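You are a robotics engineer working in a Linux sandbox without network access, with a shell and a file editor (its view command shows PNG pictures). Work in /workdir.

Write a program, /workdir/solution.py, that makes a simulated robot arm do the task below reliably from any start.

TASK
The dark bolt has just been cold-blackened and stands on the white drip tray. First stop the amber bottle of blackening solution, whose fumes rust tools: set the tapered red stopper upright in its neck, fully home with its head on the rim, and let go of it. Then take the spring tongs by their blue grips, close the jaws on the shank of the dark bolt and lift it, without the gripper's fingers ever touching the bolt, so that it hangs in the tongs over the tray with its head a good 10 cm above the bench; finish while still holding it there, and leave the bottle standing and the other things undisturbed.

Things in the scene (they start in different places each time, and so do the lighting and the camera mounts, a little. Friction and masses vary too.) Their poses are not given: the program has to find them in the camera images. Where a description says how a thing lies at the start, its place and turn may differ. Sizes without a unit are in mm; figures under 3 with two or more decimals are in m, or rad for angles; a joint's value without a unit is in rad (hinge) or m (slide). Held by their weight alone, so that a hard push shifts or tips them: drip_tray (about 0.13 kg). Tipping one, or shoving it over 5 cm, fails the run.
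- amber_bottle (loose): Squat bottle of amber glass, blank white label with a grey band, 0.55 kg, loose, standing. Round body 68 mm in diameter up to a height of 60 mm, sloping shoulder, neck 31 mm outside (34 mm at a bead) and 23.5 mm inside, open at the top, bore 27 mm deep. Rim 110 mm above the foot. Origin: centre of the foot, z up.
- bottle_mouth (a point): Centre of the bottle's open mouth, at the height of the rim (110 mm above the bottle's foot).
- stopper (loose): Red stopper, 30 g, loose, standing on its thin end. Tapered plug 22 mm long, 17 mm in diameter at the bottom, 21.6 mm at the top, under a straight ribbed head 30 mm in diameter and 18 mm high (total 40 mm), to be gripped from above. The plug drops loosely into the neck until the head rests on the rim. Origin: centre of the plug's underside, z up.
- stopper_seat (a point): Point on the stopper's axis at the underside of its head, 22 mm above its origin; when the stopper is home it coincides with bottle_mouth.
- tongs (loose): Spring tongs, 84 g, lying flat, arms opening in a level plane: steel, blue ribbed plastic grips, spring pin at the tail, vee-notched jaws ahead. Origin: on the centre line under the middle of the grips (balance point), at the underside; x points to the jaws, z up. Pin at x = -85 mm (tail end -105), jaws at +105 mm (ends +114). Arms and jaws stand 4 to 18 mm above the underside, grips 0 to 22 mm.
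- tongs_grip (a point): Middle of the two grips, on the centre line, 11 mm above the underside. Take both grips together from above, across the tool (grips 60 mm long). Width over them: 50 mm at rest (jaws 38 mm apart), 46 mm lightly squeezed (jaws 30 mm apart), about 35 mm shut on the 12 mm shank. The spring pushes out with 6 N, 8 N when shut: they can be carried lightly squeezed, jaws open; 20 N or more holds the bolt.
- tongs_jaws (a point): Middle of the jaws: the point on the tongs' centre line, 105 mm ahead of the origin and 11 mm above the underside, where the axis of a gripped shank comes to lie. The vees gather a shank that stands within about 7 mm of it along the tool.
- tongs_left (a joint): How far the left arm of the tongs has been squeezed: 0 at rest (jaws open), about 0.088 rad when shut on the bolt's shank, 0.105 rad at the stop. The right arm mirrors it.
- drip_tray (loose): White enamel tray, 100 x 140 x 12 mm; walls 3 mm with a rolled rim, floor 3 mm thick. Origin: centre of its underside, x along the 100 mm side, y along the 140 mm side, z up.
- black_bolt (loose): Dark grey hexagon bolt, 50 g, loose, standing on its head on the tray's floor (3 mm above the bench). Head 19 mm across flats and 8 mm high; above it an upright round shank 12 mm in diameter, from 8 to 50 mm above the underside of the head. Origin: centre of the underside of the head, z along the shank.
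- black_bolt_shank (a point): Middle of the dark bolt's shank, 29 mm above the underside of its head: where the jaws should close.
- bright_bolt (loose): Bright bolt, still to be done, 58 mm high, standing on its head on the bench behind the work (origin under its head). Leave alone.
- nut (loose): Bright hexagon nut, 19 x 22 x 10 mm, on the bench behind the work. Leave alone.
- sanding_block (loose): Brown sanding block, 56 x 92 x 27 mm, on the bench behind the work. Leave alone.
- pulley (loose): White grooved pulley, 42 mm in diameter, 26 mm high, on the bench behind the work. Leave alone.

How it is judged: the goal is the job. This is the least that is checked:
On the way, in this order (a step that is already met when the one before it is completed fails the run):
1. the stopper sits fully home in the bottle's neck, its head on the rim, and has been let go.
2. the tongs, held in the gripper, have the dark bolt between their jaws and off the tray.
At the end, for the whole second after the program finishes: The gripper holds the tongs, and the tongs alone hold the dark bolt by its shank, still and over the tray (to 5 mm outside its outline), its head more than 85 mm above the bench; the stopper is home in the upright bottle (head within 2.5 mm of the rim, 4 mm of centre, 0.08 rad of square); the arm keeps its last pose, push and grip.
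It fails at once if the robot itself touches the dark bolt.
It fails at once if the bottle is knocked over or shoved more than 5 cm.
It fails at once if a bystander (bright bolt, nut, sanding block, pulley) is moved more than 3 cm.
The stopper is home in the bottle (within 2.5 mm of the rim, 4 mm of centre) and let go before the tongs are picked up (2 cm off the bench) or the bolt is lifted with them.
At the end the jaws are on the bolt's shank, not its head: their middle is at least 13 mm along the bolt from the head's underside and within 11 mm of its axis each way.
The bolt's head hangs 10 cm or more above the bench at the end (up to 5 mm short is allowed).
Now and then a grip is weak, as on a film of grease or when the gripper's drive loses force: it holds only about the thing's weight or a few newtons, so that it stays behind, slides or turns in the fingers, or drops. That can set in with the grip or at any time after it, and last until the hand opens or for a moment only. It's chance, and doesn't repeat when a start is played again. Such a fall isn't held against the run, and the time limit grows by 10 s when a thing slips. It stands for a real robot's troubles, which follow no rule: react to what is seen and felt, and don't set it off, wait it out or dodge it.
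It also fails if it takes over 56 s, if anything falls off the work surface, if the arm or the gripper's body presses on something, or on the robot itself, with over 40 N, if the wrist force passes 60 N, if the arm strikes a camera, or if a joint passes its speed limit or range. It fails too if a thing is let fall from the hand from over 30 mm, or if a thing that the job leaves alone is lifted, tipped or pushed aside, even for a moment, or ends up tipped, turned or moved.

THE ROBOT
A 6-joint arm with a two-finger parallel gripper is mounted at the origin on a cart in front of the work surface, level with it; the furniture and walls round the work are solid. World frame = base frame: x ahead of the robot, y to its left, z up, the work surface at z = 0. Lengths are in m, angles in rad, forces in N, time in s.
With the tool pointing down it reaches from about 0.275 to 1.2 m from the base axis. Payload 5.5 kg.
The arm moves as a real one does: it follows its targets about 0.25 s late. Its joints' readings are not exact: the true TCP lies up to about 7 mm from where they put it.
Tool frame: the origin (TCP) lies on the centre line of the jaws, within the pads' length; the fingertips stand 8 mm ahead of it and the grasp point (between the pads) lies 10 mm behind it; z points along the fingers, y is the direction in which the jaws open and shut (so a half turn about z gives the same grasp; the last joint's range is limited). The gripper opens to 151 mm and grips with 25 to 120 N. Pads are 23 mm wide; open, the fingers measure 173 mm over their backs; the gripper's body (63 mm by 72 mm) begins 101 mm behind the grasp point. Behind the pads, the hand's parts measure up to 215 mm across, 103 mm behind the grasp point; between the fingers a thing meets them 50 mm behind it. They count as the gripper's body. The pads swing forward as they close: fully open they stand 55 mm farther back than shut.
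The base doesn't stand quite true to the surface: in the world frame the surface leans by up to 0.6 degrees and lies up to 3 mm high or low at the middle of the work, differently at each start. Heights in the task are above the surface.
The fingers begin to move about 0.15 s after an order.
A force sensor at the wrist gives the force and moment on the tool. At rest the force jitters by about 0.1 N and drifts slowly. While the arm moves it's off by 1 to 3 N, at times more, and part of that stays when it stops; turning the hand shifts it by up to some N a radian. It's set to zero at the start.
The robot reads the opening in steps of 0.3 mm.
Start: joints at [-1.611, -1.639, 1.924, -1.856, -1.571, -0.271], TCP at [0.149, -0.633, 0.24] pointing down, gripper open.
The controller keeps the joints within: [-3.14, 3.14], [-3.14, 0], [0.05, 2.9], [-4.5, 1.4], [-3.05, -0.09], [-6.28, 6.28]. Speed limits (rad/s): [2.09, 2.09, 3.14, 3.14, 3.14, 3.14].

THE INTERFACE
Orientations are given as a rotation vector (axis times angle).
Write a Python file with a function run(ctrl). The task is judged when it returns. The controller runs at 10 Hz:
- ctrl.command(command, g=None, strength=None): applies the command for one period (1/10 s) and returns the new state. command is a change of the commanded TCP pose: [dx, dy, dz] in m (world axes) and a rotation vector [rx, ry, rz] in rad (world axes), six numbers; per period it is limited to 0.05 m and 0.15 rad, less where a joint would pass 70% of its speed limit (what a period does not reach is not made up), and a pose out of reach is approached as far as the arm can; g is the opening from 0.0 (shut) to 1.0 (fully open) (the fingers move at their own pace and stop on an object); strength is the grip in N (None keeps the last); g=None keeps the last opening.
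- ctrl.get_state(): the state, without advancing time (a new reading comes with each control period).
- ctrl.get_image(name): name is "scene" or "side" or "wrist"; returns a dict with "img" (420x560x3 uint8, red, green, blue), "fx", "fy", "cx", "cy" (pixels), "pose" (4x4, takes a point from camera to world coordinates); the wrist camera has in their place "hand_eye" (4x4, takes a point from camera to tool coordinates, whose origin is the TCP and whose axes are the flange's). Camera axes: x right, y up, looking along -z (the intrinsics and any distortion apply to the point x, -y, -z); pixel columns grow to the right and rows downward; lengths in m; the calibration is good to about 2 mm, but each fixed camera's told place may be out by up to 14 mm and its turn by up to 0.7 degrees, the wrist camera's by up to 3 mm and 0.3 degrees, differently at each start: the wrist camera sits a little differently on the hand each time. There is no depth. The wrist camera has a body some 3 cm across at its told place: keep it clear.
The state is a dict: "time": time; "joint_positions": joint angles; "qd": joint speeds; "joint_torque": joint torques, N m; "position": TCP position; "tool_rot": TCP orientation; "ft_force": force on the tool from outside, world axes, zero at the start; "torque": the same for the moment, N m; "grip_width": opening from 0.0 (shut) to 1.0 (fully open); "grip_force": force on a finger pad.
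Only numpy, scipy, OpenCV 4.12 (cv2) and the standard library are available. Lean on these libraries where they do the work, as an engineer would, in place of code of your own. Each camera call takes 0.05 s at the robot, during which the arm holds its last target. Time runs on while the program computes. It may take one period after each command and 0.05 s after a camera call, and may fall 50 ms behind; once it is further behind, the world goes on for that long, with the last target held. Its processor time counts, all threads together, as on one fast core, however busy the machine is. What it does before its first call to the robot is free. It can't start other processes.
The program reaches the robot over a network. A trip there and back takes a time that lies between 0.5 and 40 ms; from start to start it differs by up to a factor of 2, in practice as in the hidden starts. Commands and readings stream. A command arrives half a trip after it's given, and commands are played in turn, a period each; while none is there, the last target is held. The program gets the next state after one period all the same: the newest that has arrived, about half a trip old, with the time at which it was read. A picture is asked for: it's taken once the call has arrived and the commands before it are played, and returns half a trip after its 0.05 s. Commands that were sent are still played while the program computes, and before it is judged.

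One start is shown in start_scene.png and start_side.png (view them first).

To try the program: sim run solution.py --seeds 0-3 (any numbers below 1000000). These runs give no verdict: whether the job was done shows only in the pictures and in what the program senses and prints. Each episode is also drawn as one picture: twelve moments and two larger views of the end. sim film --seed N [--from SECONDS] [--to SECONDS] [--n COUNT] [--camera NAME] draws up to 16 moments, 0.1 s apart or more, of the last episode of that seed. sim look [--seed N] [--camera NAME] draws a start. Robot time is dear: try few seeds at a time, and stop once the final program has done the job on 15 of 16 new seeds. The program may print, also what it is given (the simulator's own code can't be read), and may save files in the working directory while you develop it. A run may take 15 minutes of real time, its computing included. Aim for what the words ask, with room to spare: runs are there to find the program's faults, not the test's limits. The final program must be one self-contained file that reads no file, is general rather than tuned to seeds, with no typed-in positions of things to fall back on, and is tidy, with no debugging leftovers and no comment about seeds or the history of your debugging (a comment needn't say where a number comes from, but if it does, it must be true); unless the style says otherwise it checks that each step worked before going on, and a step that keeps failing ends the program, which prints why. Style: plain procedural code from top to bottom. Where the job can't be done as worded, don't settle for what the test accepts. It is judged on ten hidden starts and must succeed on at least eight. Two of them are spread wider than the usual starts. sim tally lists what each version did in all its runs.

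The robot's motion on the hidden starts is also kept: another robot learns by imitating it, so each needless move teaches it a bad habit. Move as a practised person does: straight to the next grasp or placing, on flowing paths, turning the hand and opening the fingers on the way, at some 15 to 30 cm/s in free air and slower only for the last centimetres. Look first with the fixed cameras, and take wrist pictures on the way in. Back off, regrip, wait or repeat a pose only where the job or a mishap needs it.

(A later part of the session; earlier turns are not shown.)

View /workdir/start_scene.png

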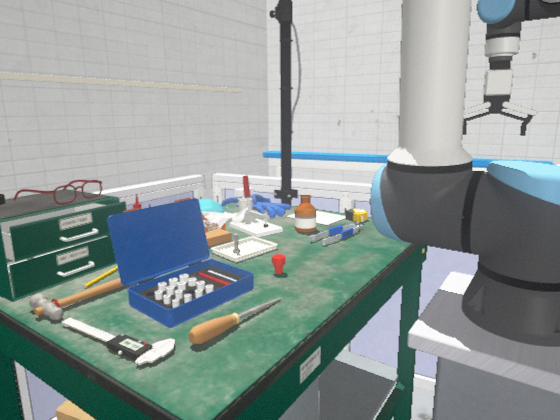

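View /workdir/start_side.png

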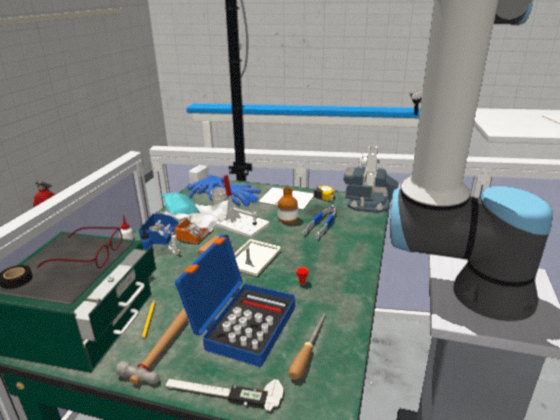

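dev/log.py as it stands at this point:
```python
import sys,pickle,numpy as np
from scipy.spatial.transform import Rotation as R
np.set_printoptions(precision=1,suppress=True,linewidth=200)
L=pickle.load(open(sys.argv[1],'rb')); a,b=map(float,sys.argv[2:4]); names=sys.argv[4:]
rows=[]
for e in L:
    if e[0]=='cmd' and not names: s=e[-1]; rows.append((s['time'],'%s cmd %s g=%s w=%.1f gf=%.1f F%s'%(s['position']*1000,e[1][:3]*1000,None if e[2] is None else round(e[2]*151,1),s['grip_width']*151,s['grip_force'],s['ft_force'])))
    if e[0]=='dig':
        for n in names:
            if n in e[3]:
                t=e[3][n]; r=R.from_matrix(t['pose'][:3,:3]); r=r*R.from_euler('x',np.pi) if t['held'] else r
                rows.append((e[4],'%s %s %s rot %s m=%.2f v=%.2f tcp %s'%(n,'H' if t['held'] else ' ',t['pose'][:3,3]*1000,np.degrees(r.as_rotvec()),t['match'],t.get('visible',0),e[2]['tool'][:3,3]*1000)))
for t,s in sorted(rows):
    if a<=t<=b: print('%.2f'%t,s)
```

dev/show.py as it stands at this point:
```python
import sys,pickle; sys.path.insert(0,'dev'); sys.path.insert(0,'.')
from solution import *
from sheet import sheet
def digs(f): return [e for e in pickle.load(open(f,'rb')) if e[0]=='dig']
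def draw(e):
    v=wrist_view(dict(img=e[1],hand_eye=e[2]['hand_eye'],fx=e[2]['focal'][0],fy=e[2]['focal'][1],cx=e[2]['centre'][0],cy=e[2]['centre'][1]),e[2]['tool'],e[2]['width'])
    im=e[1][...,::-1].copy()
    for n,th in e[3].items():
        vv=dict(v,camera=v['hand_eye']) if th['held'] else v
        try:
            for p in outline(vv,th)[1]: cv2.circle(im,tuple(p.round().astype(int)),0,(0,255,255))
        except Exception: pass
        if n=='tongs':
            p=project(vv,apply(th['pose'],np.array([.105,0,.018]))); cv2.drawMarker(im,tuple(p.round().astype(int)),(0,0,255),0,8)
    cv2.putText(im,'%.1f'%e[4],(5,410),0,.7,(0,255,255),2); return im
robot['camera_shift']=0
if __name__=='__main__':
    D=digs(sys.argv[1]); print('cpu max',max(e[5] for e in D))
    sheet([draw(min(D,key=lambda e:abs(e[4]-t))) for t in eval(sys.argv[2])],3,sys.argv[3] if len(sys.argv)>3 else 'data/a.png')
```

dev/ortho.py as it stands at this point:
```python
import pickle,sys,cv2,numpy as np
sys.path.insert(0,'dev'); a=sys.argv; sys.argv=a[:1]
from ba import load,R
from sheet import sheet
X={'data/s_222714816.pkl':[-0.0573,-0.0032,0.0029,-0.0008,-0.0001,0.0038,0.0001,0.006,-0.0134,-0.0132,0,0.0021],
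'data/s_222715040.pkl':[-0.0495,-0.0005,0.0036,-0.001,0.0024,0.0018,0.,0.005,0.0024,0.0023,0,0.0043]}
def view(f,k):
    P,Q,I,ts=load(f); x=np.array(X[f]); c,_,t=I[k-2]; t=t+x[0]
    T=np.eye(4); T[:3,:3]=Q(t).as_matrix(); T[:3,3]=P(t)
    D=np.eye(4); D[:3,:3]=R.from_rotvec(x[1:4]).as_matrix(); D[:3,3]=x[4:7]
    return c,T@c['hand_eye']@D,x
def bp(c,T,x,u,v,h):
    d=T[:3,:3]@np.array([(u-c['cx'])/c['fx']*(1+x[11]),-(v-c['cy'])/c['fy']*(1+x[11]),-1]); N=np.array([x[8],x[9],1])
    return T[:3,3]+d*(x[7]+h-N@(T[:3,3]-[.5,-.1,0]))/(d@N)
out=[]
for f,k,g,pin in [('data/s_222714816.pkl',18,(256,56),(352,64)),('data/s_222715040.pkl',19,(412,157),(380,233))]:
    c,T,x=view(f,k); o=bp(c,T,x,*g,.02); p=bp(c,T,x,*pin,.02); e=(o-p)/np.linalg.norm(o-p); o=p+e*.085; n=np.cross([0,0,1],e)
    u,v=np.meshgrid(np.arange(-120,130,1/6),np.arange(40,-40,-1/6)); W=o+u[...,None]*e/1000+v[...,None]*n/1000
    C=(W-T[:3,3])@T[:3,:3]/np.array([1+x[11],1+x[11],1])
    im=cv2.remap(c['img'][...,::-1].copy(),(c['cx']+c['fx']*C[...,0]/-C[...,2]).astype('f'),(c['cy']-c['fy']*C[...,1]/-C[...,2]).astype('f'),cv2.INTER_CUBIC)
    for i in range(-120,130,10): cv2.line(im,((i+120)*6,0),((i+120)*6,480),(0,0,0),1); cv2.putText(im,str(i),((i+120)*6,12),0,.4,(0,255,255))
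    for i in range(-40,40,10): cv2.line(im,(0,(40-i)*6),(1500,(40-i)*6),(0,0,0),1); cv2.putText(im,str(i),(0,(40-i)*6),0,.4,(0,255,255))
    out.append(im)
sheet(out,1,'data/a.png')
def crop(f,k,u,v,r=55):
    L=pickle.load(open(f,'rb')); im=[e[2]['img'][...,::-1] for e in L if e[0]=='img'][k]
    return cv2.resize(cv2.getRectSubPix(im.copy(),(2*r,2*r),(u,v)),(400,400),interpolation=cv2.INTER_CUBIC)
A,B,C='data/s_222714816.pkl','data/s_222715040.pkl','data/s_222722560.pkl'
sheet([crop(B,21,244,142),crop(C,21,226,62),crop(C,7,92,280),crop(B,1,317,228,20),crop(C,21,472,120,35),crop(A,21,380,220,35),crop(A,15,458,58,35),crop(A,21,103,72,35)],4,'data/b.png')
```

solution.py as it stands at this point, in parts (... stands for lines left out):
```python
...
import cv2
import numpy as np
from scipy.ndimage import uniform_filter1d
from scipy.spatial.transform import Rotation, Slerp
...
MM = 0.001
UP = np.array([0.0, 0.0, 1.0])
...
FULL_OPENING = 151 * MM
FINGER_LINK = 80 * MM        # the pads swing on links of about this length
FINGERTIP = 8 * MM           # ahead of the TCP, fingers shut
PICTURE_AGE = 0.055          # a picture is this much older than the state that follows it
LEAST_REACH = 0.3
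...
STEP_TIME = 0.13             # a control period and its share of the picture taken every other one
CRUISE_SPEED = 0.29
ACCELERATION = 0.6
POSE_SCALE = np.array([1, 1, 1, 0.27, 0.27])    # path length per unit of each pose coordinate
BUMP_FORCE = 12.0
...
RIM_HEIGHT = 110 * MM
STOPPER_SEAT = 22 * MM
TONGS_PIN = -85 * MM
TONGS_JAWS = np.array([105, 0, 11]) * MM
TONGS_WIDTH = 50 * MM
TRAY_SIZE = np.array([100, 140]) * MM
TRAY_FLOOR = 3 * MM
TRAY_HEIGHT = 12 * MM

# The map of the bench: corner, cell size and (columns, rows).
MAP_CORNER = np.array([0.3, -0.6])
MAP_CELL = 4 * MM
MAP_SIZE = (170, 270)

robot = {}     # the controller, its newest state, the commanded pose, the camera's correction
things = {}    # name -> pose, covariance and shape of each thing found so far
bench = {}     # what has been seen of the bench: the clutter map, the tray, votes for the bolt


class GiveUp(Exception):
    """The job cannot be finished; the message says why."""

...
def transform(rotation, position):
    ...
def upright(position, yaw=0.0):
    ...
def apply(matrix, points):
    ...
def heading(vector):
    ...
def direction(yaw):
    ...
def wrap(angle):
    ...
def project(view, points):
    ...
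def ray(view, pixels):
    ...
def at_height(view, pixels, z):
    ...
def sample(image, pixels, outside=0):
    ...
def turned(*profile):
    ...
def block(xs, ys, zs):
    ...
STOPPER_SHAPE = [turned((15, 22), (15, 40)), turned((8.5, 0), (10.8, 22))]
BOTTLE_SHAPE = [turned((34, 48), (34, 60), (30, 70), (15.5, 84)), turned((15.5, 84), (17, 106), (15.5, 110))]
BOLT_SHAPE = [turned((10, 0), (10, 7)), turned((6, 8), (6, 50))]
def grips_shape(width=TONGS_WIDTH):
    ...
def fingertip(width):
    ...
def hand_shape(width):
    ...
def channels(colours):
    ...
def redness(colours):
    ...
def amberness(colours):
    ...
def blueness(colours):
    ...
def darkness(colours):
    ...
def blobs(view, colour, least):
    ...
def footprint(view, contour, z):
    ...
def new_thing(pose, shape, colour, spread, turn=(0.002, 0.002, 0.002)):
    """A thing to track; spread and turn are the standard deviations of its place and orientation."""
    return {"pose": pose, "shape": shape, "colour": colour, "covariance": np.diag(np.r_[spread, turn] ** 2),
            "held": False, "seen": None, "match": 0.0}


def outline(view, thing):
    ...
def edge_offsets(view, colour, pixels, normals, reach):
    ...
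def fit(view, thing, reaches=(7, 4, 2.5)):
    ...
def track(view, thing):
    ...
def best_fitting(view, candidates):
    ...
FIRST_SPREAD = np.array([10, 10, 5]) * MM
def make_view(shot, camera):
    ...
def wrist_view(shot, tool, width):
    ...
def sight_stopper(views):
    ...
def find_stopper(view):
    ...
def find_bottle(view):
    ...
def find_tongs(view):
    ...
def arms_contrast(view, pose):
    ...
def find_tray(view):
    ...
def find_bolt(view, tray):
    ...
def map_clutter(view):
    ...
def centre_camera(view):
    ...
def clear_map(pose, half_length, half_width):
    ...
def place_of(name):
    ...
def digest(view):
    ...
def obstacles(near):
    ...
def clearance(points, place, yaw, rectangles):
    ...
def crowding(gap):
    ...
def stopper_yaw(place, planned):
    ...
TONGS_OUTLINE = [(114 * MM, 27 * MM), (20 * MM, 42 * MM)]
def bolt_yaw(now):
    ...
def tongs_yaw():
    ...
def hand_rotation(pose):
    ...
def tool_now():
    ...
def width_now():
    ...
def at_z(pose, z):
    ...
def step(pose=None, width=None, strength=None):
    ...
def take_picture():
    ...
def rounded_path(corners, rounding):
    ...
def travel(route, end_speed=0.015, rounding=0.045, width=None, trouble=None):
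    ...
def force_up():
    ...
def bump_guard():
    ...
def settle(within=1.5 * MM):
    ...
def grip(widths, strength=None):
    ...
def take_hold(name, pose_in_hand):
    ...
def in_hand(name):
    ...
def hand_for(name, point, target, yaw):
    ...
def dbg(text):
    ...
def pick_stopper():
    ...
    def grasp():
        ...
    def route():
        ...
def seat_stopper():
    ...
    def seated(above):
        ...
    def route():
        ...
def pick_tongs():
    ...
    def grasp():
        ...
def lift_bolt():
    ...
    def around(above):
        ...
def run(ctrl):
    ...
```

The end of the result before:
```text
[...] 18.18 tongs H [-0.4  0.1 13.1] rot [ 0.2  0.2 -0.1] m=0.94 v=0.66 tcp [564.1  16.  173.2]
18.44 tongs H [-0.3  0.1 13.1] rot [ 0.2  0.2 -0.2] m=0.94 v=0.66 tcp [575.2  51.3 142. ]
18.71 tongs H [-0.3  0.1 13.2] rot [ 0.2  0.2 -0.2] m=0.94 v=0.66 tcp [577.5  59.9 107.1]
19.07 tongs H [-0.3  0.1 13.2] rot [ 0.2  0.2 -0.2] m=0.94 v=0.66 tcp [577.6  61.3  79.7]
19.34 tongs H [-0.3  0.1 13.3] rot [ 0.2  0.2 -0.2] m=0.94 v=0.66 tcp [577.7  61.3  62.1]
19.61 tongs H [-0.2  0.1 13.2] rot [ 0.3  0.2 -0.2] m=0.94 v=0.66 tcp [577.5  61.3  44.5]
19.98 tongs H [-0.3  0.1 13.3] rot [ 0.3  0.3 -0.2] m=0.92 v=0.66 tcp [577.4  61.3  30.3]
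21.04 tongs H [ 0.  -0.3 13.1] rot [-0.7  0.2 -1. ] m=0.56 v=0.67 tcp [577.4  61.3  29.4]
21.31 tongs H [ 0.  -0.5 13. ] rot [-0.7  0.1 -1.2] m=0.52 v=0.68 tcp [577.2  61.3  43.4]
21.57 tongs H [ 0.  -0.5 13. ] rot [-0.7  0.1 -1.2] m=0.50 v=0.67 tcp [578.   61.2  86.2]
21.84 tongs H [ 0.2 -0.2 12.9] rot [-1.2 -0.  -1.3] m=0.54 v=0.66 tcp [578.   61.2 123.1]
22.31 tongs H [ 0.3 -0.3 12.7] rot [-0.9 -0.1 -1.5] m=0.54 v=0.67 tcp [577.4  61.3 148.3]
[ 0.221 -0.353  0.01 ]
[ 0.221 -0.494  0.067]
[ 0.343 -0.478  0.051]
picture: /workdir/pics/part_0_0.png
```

```bash
cd /workdir; A=data/r_223633324.pkl; B=data/r_223636182.pkl; python3 dev/log.py $A 6.7 8.5; cat > /tmp/c.py <<'E'
import sys; sys.path.insert(0,'dev')
from show import *
def crop(f,t,u,v,r=50):
    e=min(digs(f),key=lambda e:abs(e[4]-t)); return cv2.resize(cv2.getRectSubPix(draw(e),(2*r,2*r),(u,v)),(400,400),interpolation=cv2.INTER_CUBIC)
A,B='data/r_223633324.pkl','data/r_223636182.pkl'
sheet([crop(A,t,297,228) for t in (6.5,7.04,7.3,9.2)]+[crop(A,14.57,298,225,70),crop(A,18.1,298,225,70),crop(B,16.3,295,225,70),crop(B,21.6,295,225,70)]+[crop(A,14.57,300,40,60),crop(A,16.1,300,40,60),crop(A,20.9,300,40,60),crop(B,22.3,295,40,60)],4,'data/a.png')
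E
python3 /tmp/c.py; sim film --seed 0 --from 14.3 --to 14.4 --n 1 --camera scene; sim tally
```

View /workdir/data/a.png

View /workdir/pics/part_0_0.png

```text
6.78 [454.2  13.8  81.6] cmd [ 5.5  1.1 26.2] g=None w=27.9 gf=25.1 F[-1.  -0.3 -1.1]
6.88 [456.   14.1  98.8] cmd [12.9  2.6 11.1] g=None w=28.2 gf=21.6 F[-0.3 -0.2  1.1]
7.04 [465.3  15.8 124.1] cmd [14.7  2.9  7.3] g=None w=26.8 gf=28.6 F[-0.8 -0.7  0.9]
7.14 [472.9  17.5 133.9] cmd [14.8  2.9  7.4] g=None w=26.8 gf=28.6 F[-1.4  0.9  1.6]
7.30 [489.1  20.7 146.2] cmd [14.8  2.9  7.4] g=None w=26.8 gf=28.6 F[-0.8 -0.3 -0.8]
7.40 [499.5  22.9 152.4] cmd [13.6  2.4  7.8] g=None w=26.8 gf=28.6 F[-1.2  0.6  0.9]
7.56 [517.1  26.2 162.3] cmd [14.2  2.7  7.6] g=None w=26.8 gf=28.6 F[-0.1  0.9 -0.8]
7.66 [527.5  28.3 168. ] cmd [13.7  2.4  7.6] g=None w=26.8 gf=28.6 F[-1.7 -0.6 -0.8]
7.83 [545.8  31.6 178.1] cmd [14.1  2.6  7.5] g=None w=26.8 gf=28.6 F[-0.4  0.8 -1. ]
7.92 [556.   33.5 183.5] cmd [17.2  3.9  7.2] g=None w=26.8 gf=28.6 F[-1.7  1.7  0.6]
8.09 [575.9  37.5 193.1] cmd [28.1  5.7  3.2] g=None w=26.8 gf=28.6 F[-2.   0.4  0.5]
8.19 [590.7  40.5 197.2] cmd [23.7  4.4 -2.2] g=None w=26.8 gf=28.6 F[-2.   0.9  0.3]
8.36 [620.3  46.2 200. ] cmd [11.3  2.1 -8.1] g=None w=26.8 gf=28.6 F[-0.6 -2.1  0.4]
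8.46 [633.8  48.9 197.9] cmd [ 4.9  0.5 -8.9] g=None w=26.8 gf=28.6 F[-0.9 -0.   0.7]
picture: /workdir/pics/part_1_0.png
version 1, dev/probe.py: 2 runs, on seeds 0-1; peak wrist force 0 N, highest fall 0 mm, largest shift of a thing to be left alone 0 mm
version 2, dev/survey.py: 3 runs, on seeds 0-2; peak wrist force 1 N, highest fall 0 mm, largest shift of a thing to be left alone 0 mm
version 3, dev/try.py: 2 runs, on seeds 0-1; peak wrist force 22 N, highest fall 0 mm, largest shift of a thing to be left alone 1 mm
The program as it stands hasn't run.
```

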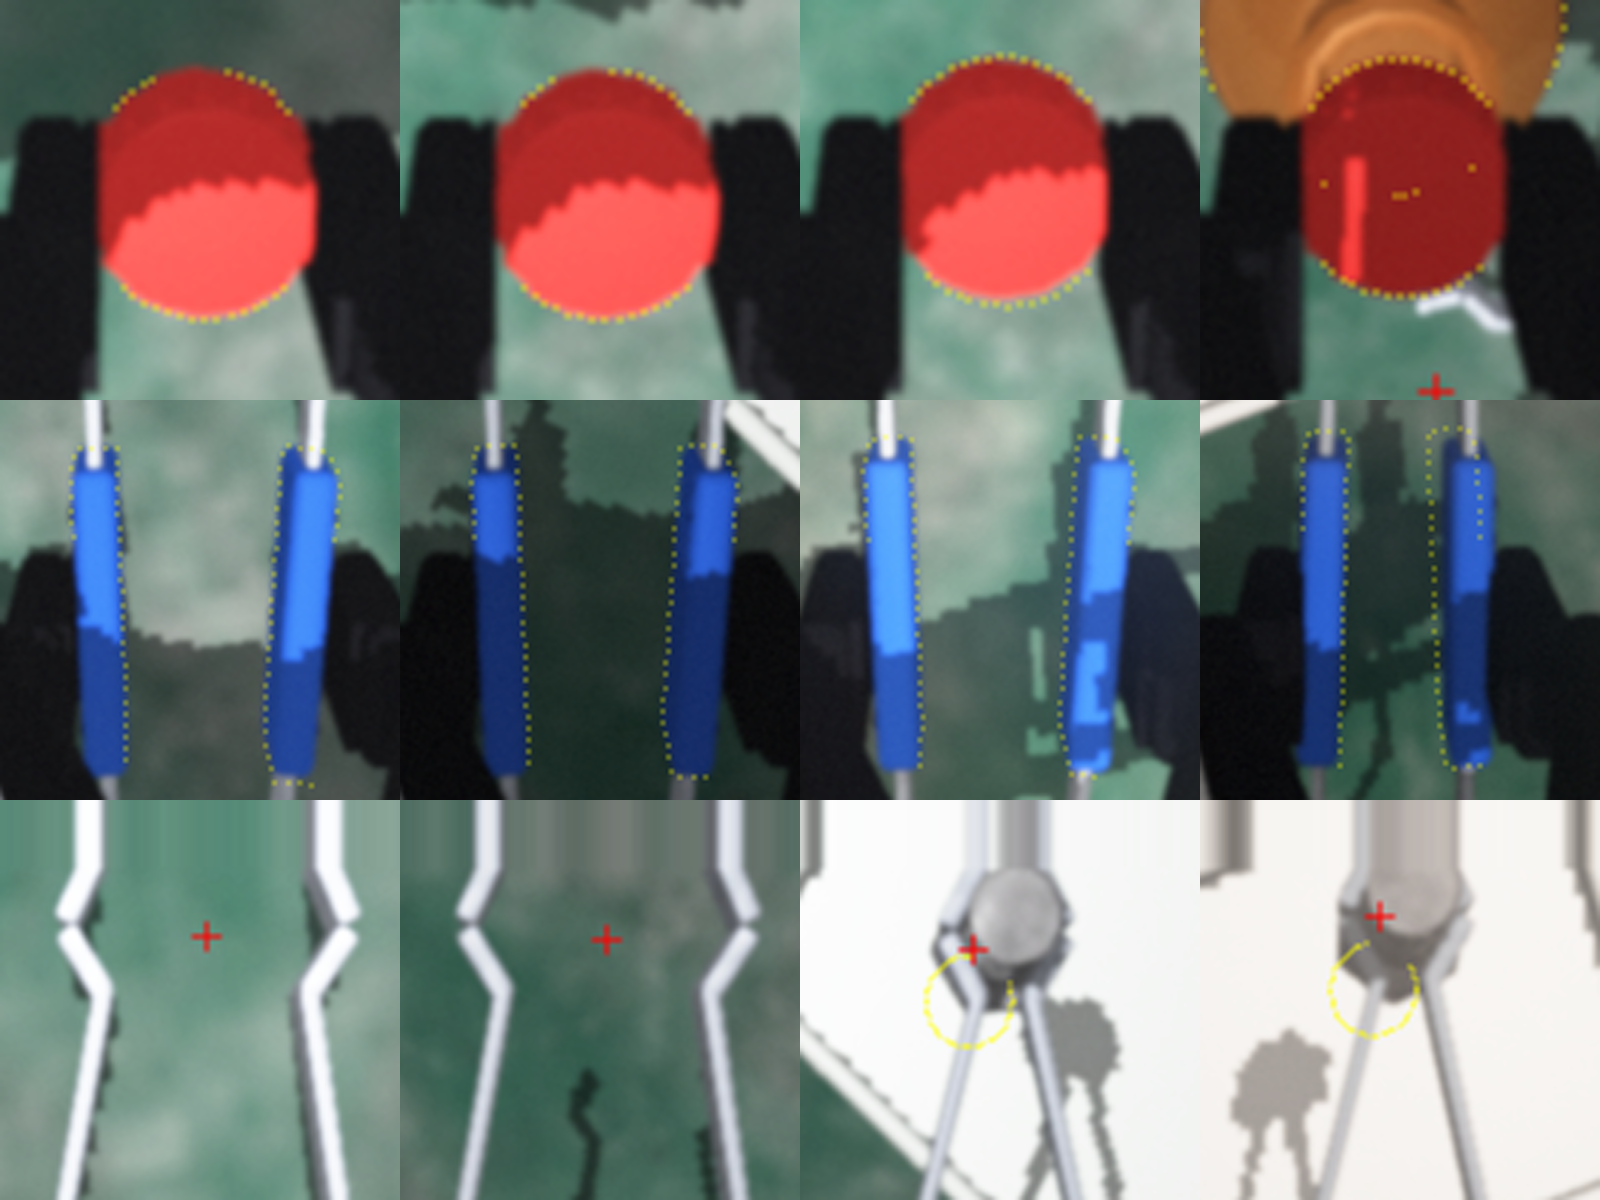

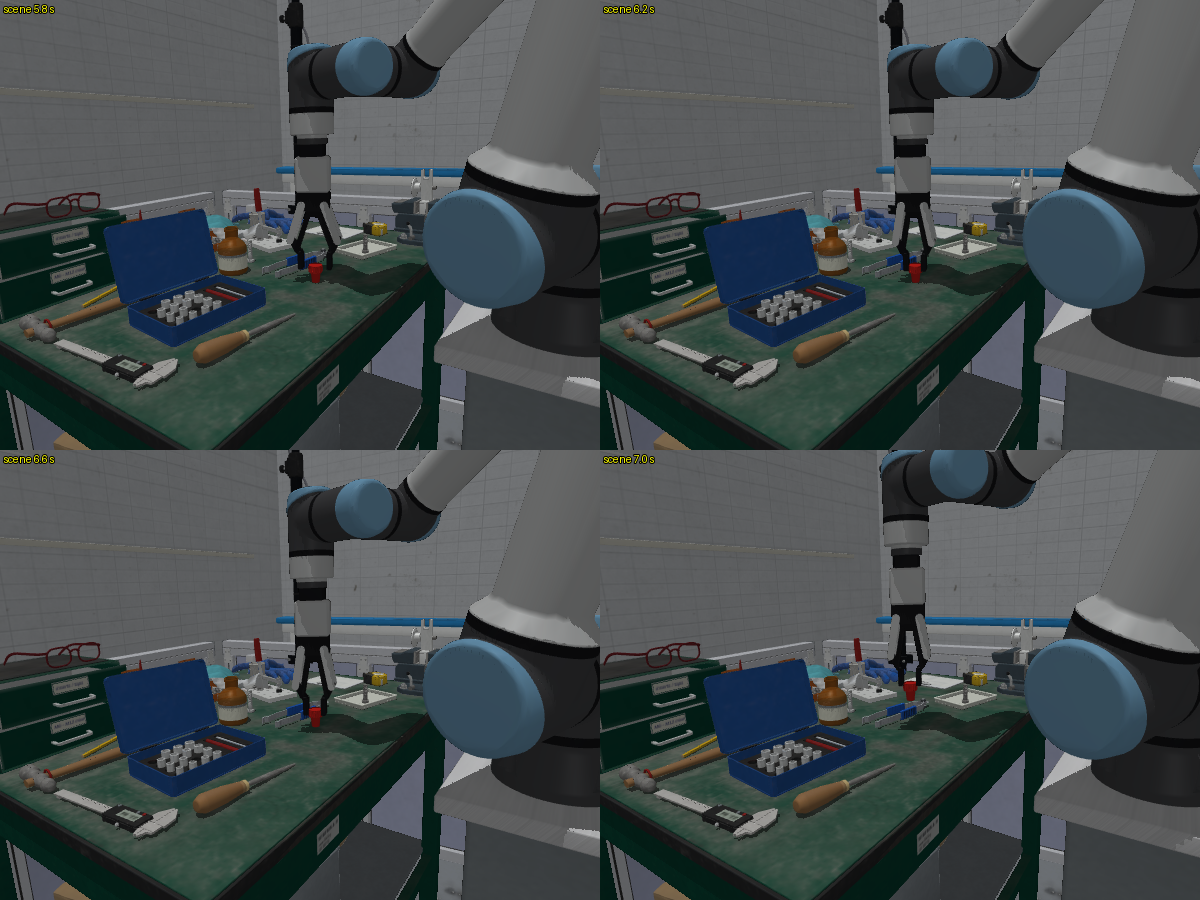

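```bash
cd /workdir; cat > dev/cal.py <<'E'
import sys; sys.path.insert(0,'dev')
from show import *
import ortho, glob
np.set_printoptions(precision=1,suppress=True,linewidth=200)
ortho.X['data/s_222722560.pkl']=[-0.0601,-0.0016,0.0057,0.0037,0.0001,0.0022,0.,0.0043,-0.0096,-0.011,0,0.0077]
for f,near in zip(ortho.X,[(.45,.02),(.54,.08),(.56,.04)]):
    bench['stopper']=np.array(near); out={}
    for k in range(7,22):
        c,T,x=ortho.view(f,k); c=dict(c,fx=c['fx']/(1+x[11]),fy=c['fy']/(1+x[11]))
        v=wrist_view(c,T@np.linalg.inv(c['hand_eye']),.06 if k<16 else 0.)
        for n,fn in (('s',find_stopper),('b',find_bottle),('t',find_tongs)):
            t=fn(v)
            if t:
                t['covariance']=np.diag(np.array([.05,.05,.05,.002,.002,.1])**2); fit(v,t,(4,3,3)); p=t['pose'][:3,3]
                out.setdefault(n,[]).append(1000*(p[2]-(x[7]-x[8]*(p[0]-.5)-x[9]*(p[1]+.1))))
    for n in out: print(f[-9:],n,np.array(out[n]))
# finger gap
for f in sorted(glob.glob('data/r_*')):
    res={}
    for e in digs(f):
        v=wrist_view(dict(img=e[1],hand_eye=e[2]['hand_eye'],fx=e[2]['focal'][0],fy=e[2]['focal'][1],cx=e[2]['centre'][0],cy=e[2]['centre'][1]),e[2]['tool'],e[2]['width'])
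        if any(t['held'] for t in e[3].values()) or v['width']>.08: continue
        tip, half = fingertip(v["width"]), v["width"] / 2
        points = np.array([[x * MM, side * half, tip] for side in (-1, 1) for x in np.linspace(-6, 8, 8)])
        pixels = project(v, apply(v["tool"], points)); normals = np.repeat([[1.0, 0], [-1.0, 0]], 8, axis=0)
        o=np.median((edge_offsets(v, darkness, pixels, normals, 10) * normals[:, 0]).reshape(2, 8),1)
        points = np.array([[.0115, side * (half+y*MM), tip] for side in (-1, 1) for y in (2,3,4)]); p2 = project(v, apply(v["tool"], points))
        top=np.nanmedian(edge_offsets(v, darkness, p2, np.tile([0,-1.],(6,1)), 10))
        res.setdefault(round(v['width']*1000),[]).append([*o,top])
    for w in res:
        if len(res[w])>2: print(f,w,np.nanmedian(res[w],0))
E
python3 dev/cal.py 2>&1 | grep -v Warn; python3 -c "
import cv2,numpy as np
a=cv2.imread('pics/part_0_0.png'); b=cv2.imread('pics/part_1_0.png'); print(b.shape)
c=[a[230:300,280:350],a[230:300,880:950],a[650:720,875:945]]
cv2.imwrite('data/a.png',np.hstack([cv2.resize(i,(490,490),interpolation=cv2.INTER_CUBIC) for i in c]))"
```

View /workdir/data/a.png

```text
14816.pkl s [-5.8  1.7 -3.4 -6.4 -5.  -5.6 -2.8 -0.4 -1.7 -1.9]
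14816.pkl t [-5.5 -3.5 -0.7 -0.9  0.5  2.6  2.1  2.3  1.6  1.8  2.1  1.7  1.2]
15040.pkl t [-2.1 -6.6 -7.1 -7.7 -0.9  3.4 -6.6 -2.1 -2.8 -2.7 -1.5 -0.6 -0.4 -0.2 -0.2]
15040.pkl s [ 0.3 -1.3 -1.8 -1.   1.2 -2.4 -2.9 -1.5 -0.2  3.1  2.1]
15040.pkl b [-0.7 -1.6 -3.1 -1.8 -1.7 -1.4 -0.8 -1.  -0.8 -0.3]
22560.pkl s [-13.1 -11.6 -13.6 -11.  -11.3  -7.6   0.7   0.3  -3.4  -4.6  -1.6  -8.7]
22560.pkl b [-4.1  0.  -0.6 -1.1 -1.5 -1.9 -1.4 -1.7 -1.5 -0.8 -0.9]
22560.pkl t [ 4.  -4.3 -9.3 -9.  -8.1 -5.9 -2.5  1.2 -1.4 -3.8 -1.7 -3.2 -2.2]
data/r_223633324.pkl 52 [-0.7  0.8 -3.9]
data/r_223633324.pkl 66 [-0.8  0.8 -3.8]
data/r_223636182.pkl 52 [-0.5  0.5 -2.8]
data/r_223636182.pkl 66 [-0.6  0.8 -3.1]
(450, 1200, 3)
```

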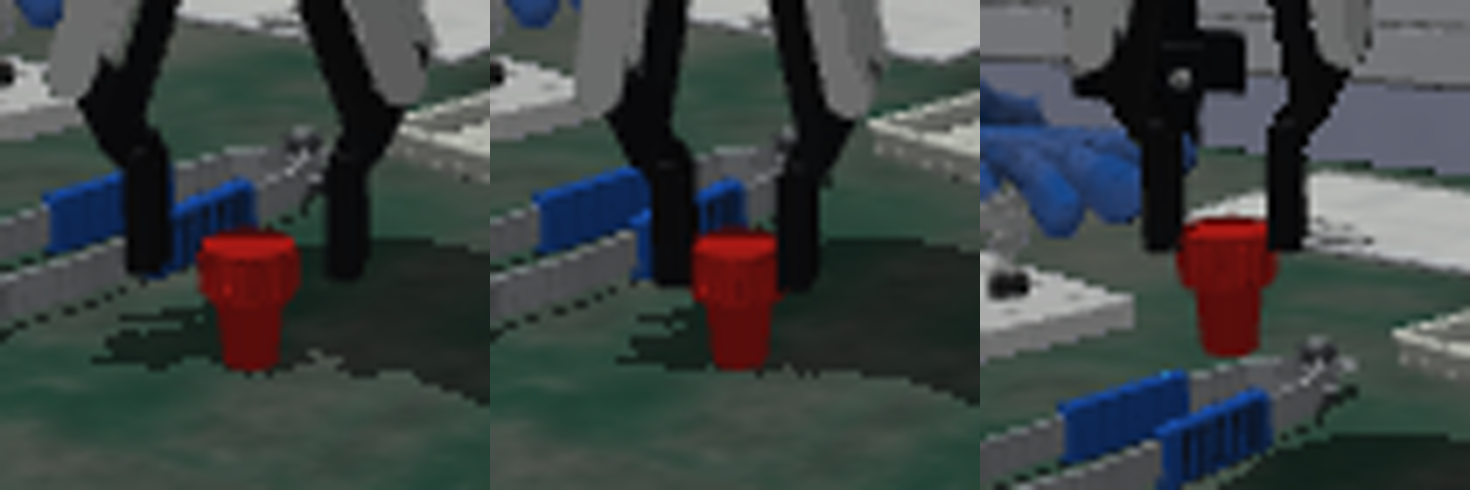

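```bash
cd /workdir; cat > dev/cal2.py <<'E'
import sys; sys.path.insert(0,'dev')
from show import *
import glob,itertools,solution as S
np.set_printoptions(precision=1,suppress=True,linewidth=200)
def V(e): return wrist_view(dict(img=e[1],hand_eye=e[2]['hand_eye'],fx=e[2]['focal'][0],fy=e[2]['focal'][1],cx=e[2]['centre'][0],cy=e[2]['centre'][1]),e[2]['tool'],e[2]['width'])
def shape(sq,c,h,L=30):
    pin=np.array([TONGS_PIN,0,0]); left=apply(upright([0,c*MM,0],.057),block((-L,L),(-h,h),(0,22))); left=apply(upright(pin,-sq),left-pin); return [left,left*[1,-1,1]]
from scipy.optimize import minimize
for f in sorted(glob.glob('data/r_*')):
    D=digs(f); H=[e for e in D if e[3].get('tongs',{}).get('held')]; i=[k for k,e in enumerate(D) if e is H[0]][0]
    for tag,es,sq0 in (('rest',D[i-2:i],0),('light',H[0:2],.027),('light2',H[11:13],.027),('shut',H[-2:],.088)):
        def cost(p,show=False):
            r=[]
            for e in es:
                v=V(e); t=dict((H[0] if tag!='rest' else e)[3]['tongs'],colour=blueness); 
                if t['held']: v['camera']=v['hand_eye']
                t['shape']=shape(sq0+p[0]/100,21.2+p[1],3.8+p[2],30+p[3]); t['covariance']=np.diag(np.array([.003,.003,1e-5,1e-3,1e-3,.03])**2); fit(v,t,(5,3))
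                _,px,n,_=outline(v,t); o=edge_offsets(v,blueness,px,n,3); r.append(np.nan_to_num(o,nan=2))
            r=np.concatenate(r); return np.log1p((r/.7)**2).mean()
        r=minimize(cost,np.zeros(4),method='Powell',options=dict(xtol=.05,ftol=.01,maxfev=200),bounds=[(-2,2)]*4)
        print(f[-8:],tag,'w=%.1f'%(es[0][2]['width']*1000),'sq %.3f c %.2f h %.2f L %.2f'%(sq0+r.x[0]/100,21.2+r.x[1],3.8+r.x[2],30+r.x[3]),round(cost(np.zeros(4)),2),round(r.fun,2))
E
python3 dev/cal2.py
```

```text
3324.pkl rest w=65.9 sq -0.001 c 21.12 h 3.76 L 28.97 0.35 0.19
3324.pkl light w=45.3 sq 0.027 c 20.87 h 3.84 L 28.98 0.71 0.19
3324.pkl light2 w=45.3 sq 0.030 c 21.19 h 3.84 L 28.96 0.74 0.21
3324.pkl shut w=32.7 sq 0.089 c 21.18 h 3.85 L 28.94 0.38 0.21
6182.pkl rest w=65.9 sq -0.003 c 21.21 h 3.80 L 29.43 0.48 0.18
6182.pkl light w=45.3 sq 0.028 c 21.18 h 3.82 L 29.30 0.32 0.16
6182.pkl light2 w=45.3 sq 0.028 c 21.17 h 3.71 L 29.31 0.38 0.22
6182.pkl shut w=33.0 sq 0.088 c 21.18 h 3.77 L 28.94 0.34 0.15
```

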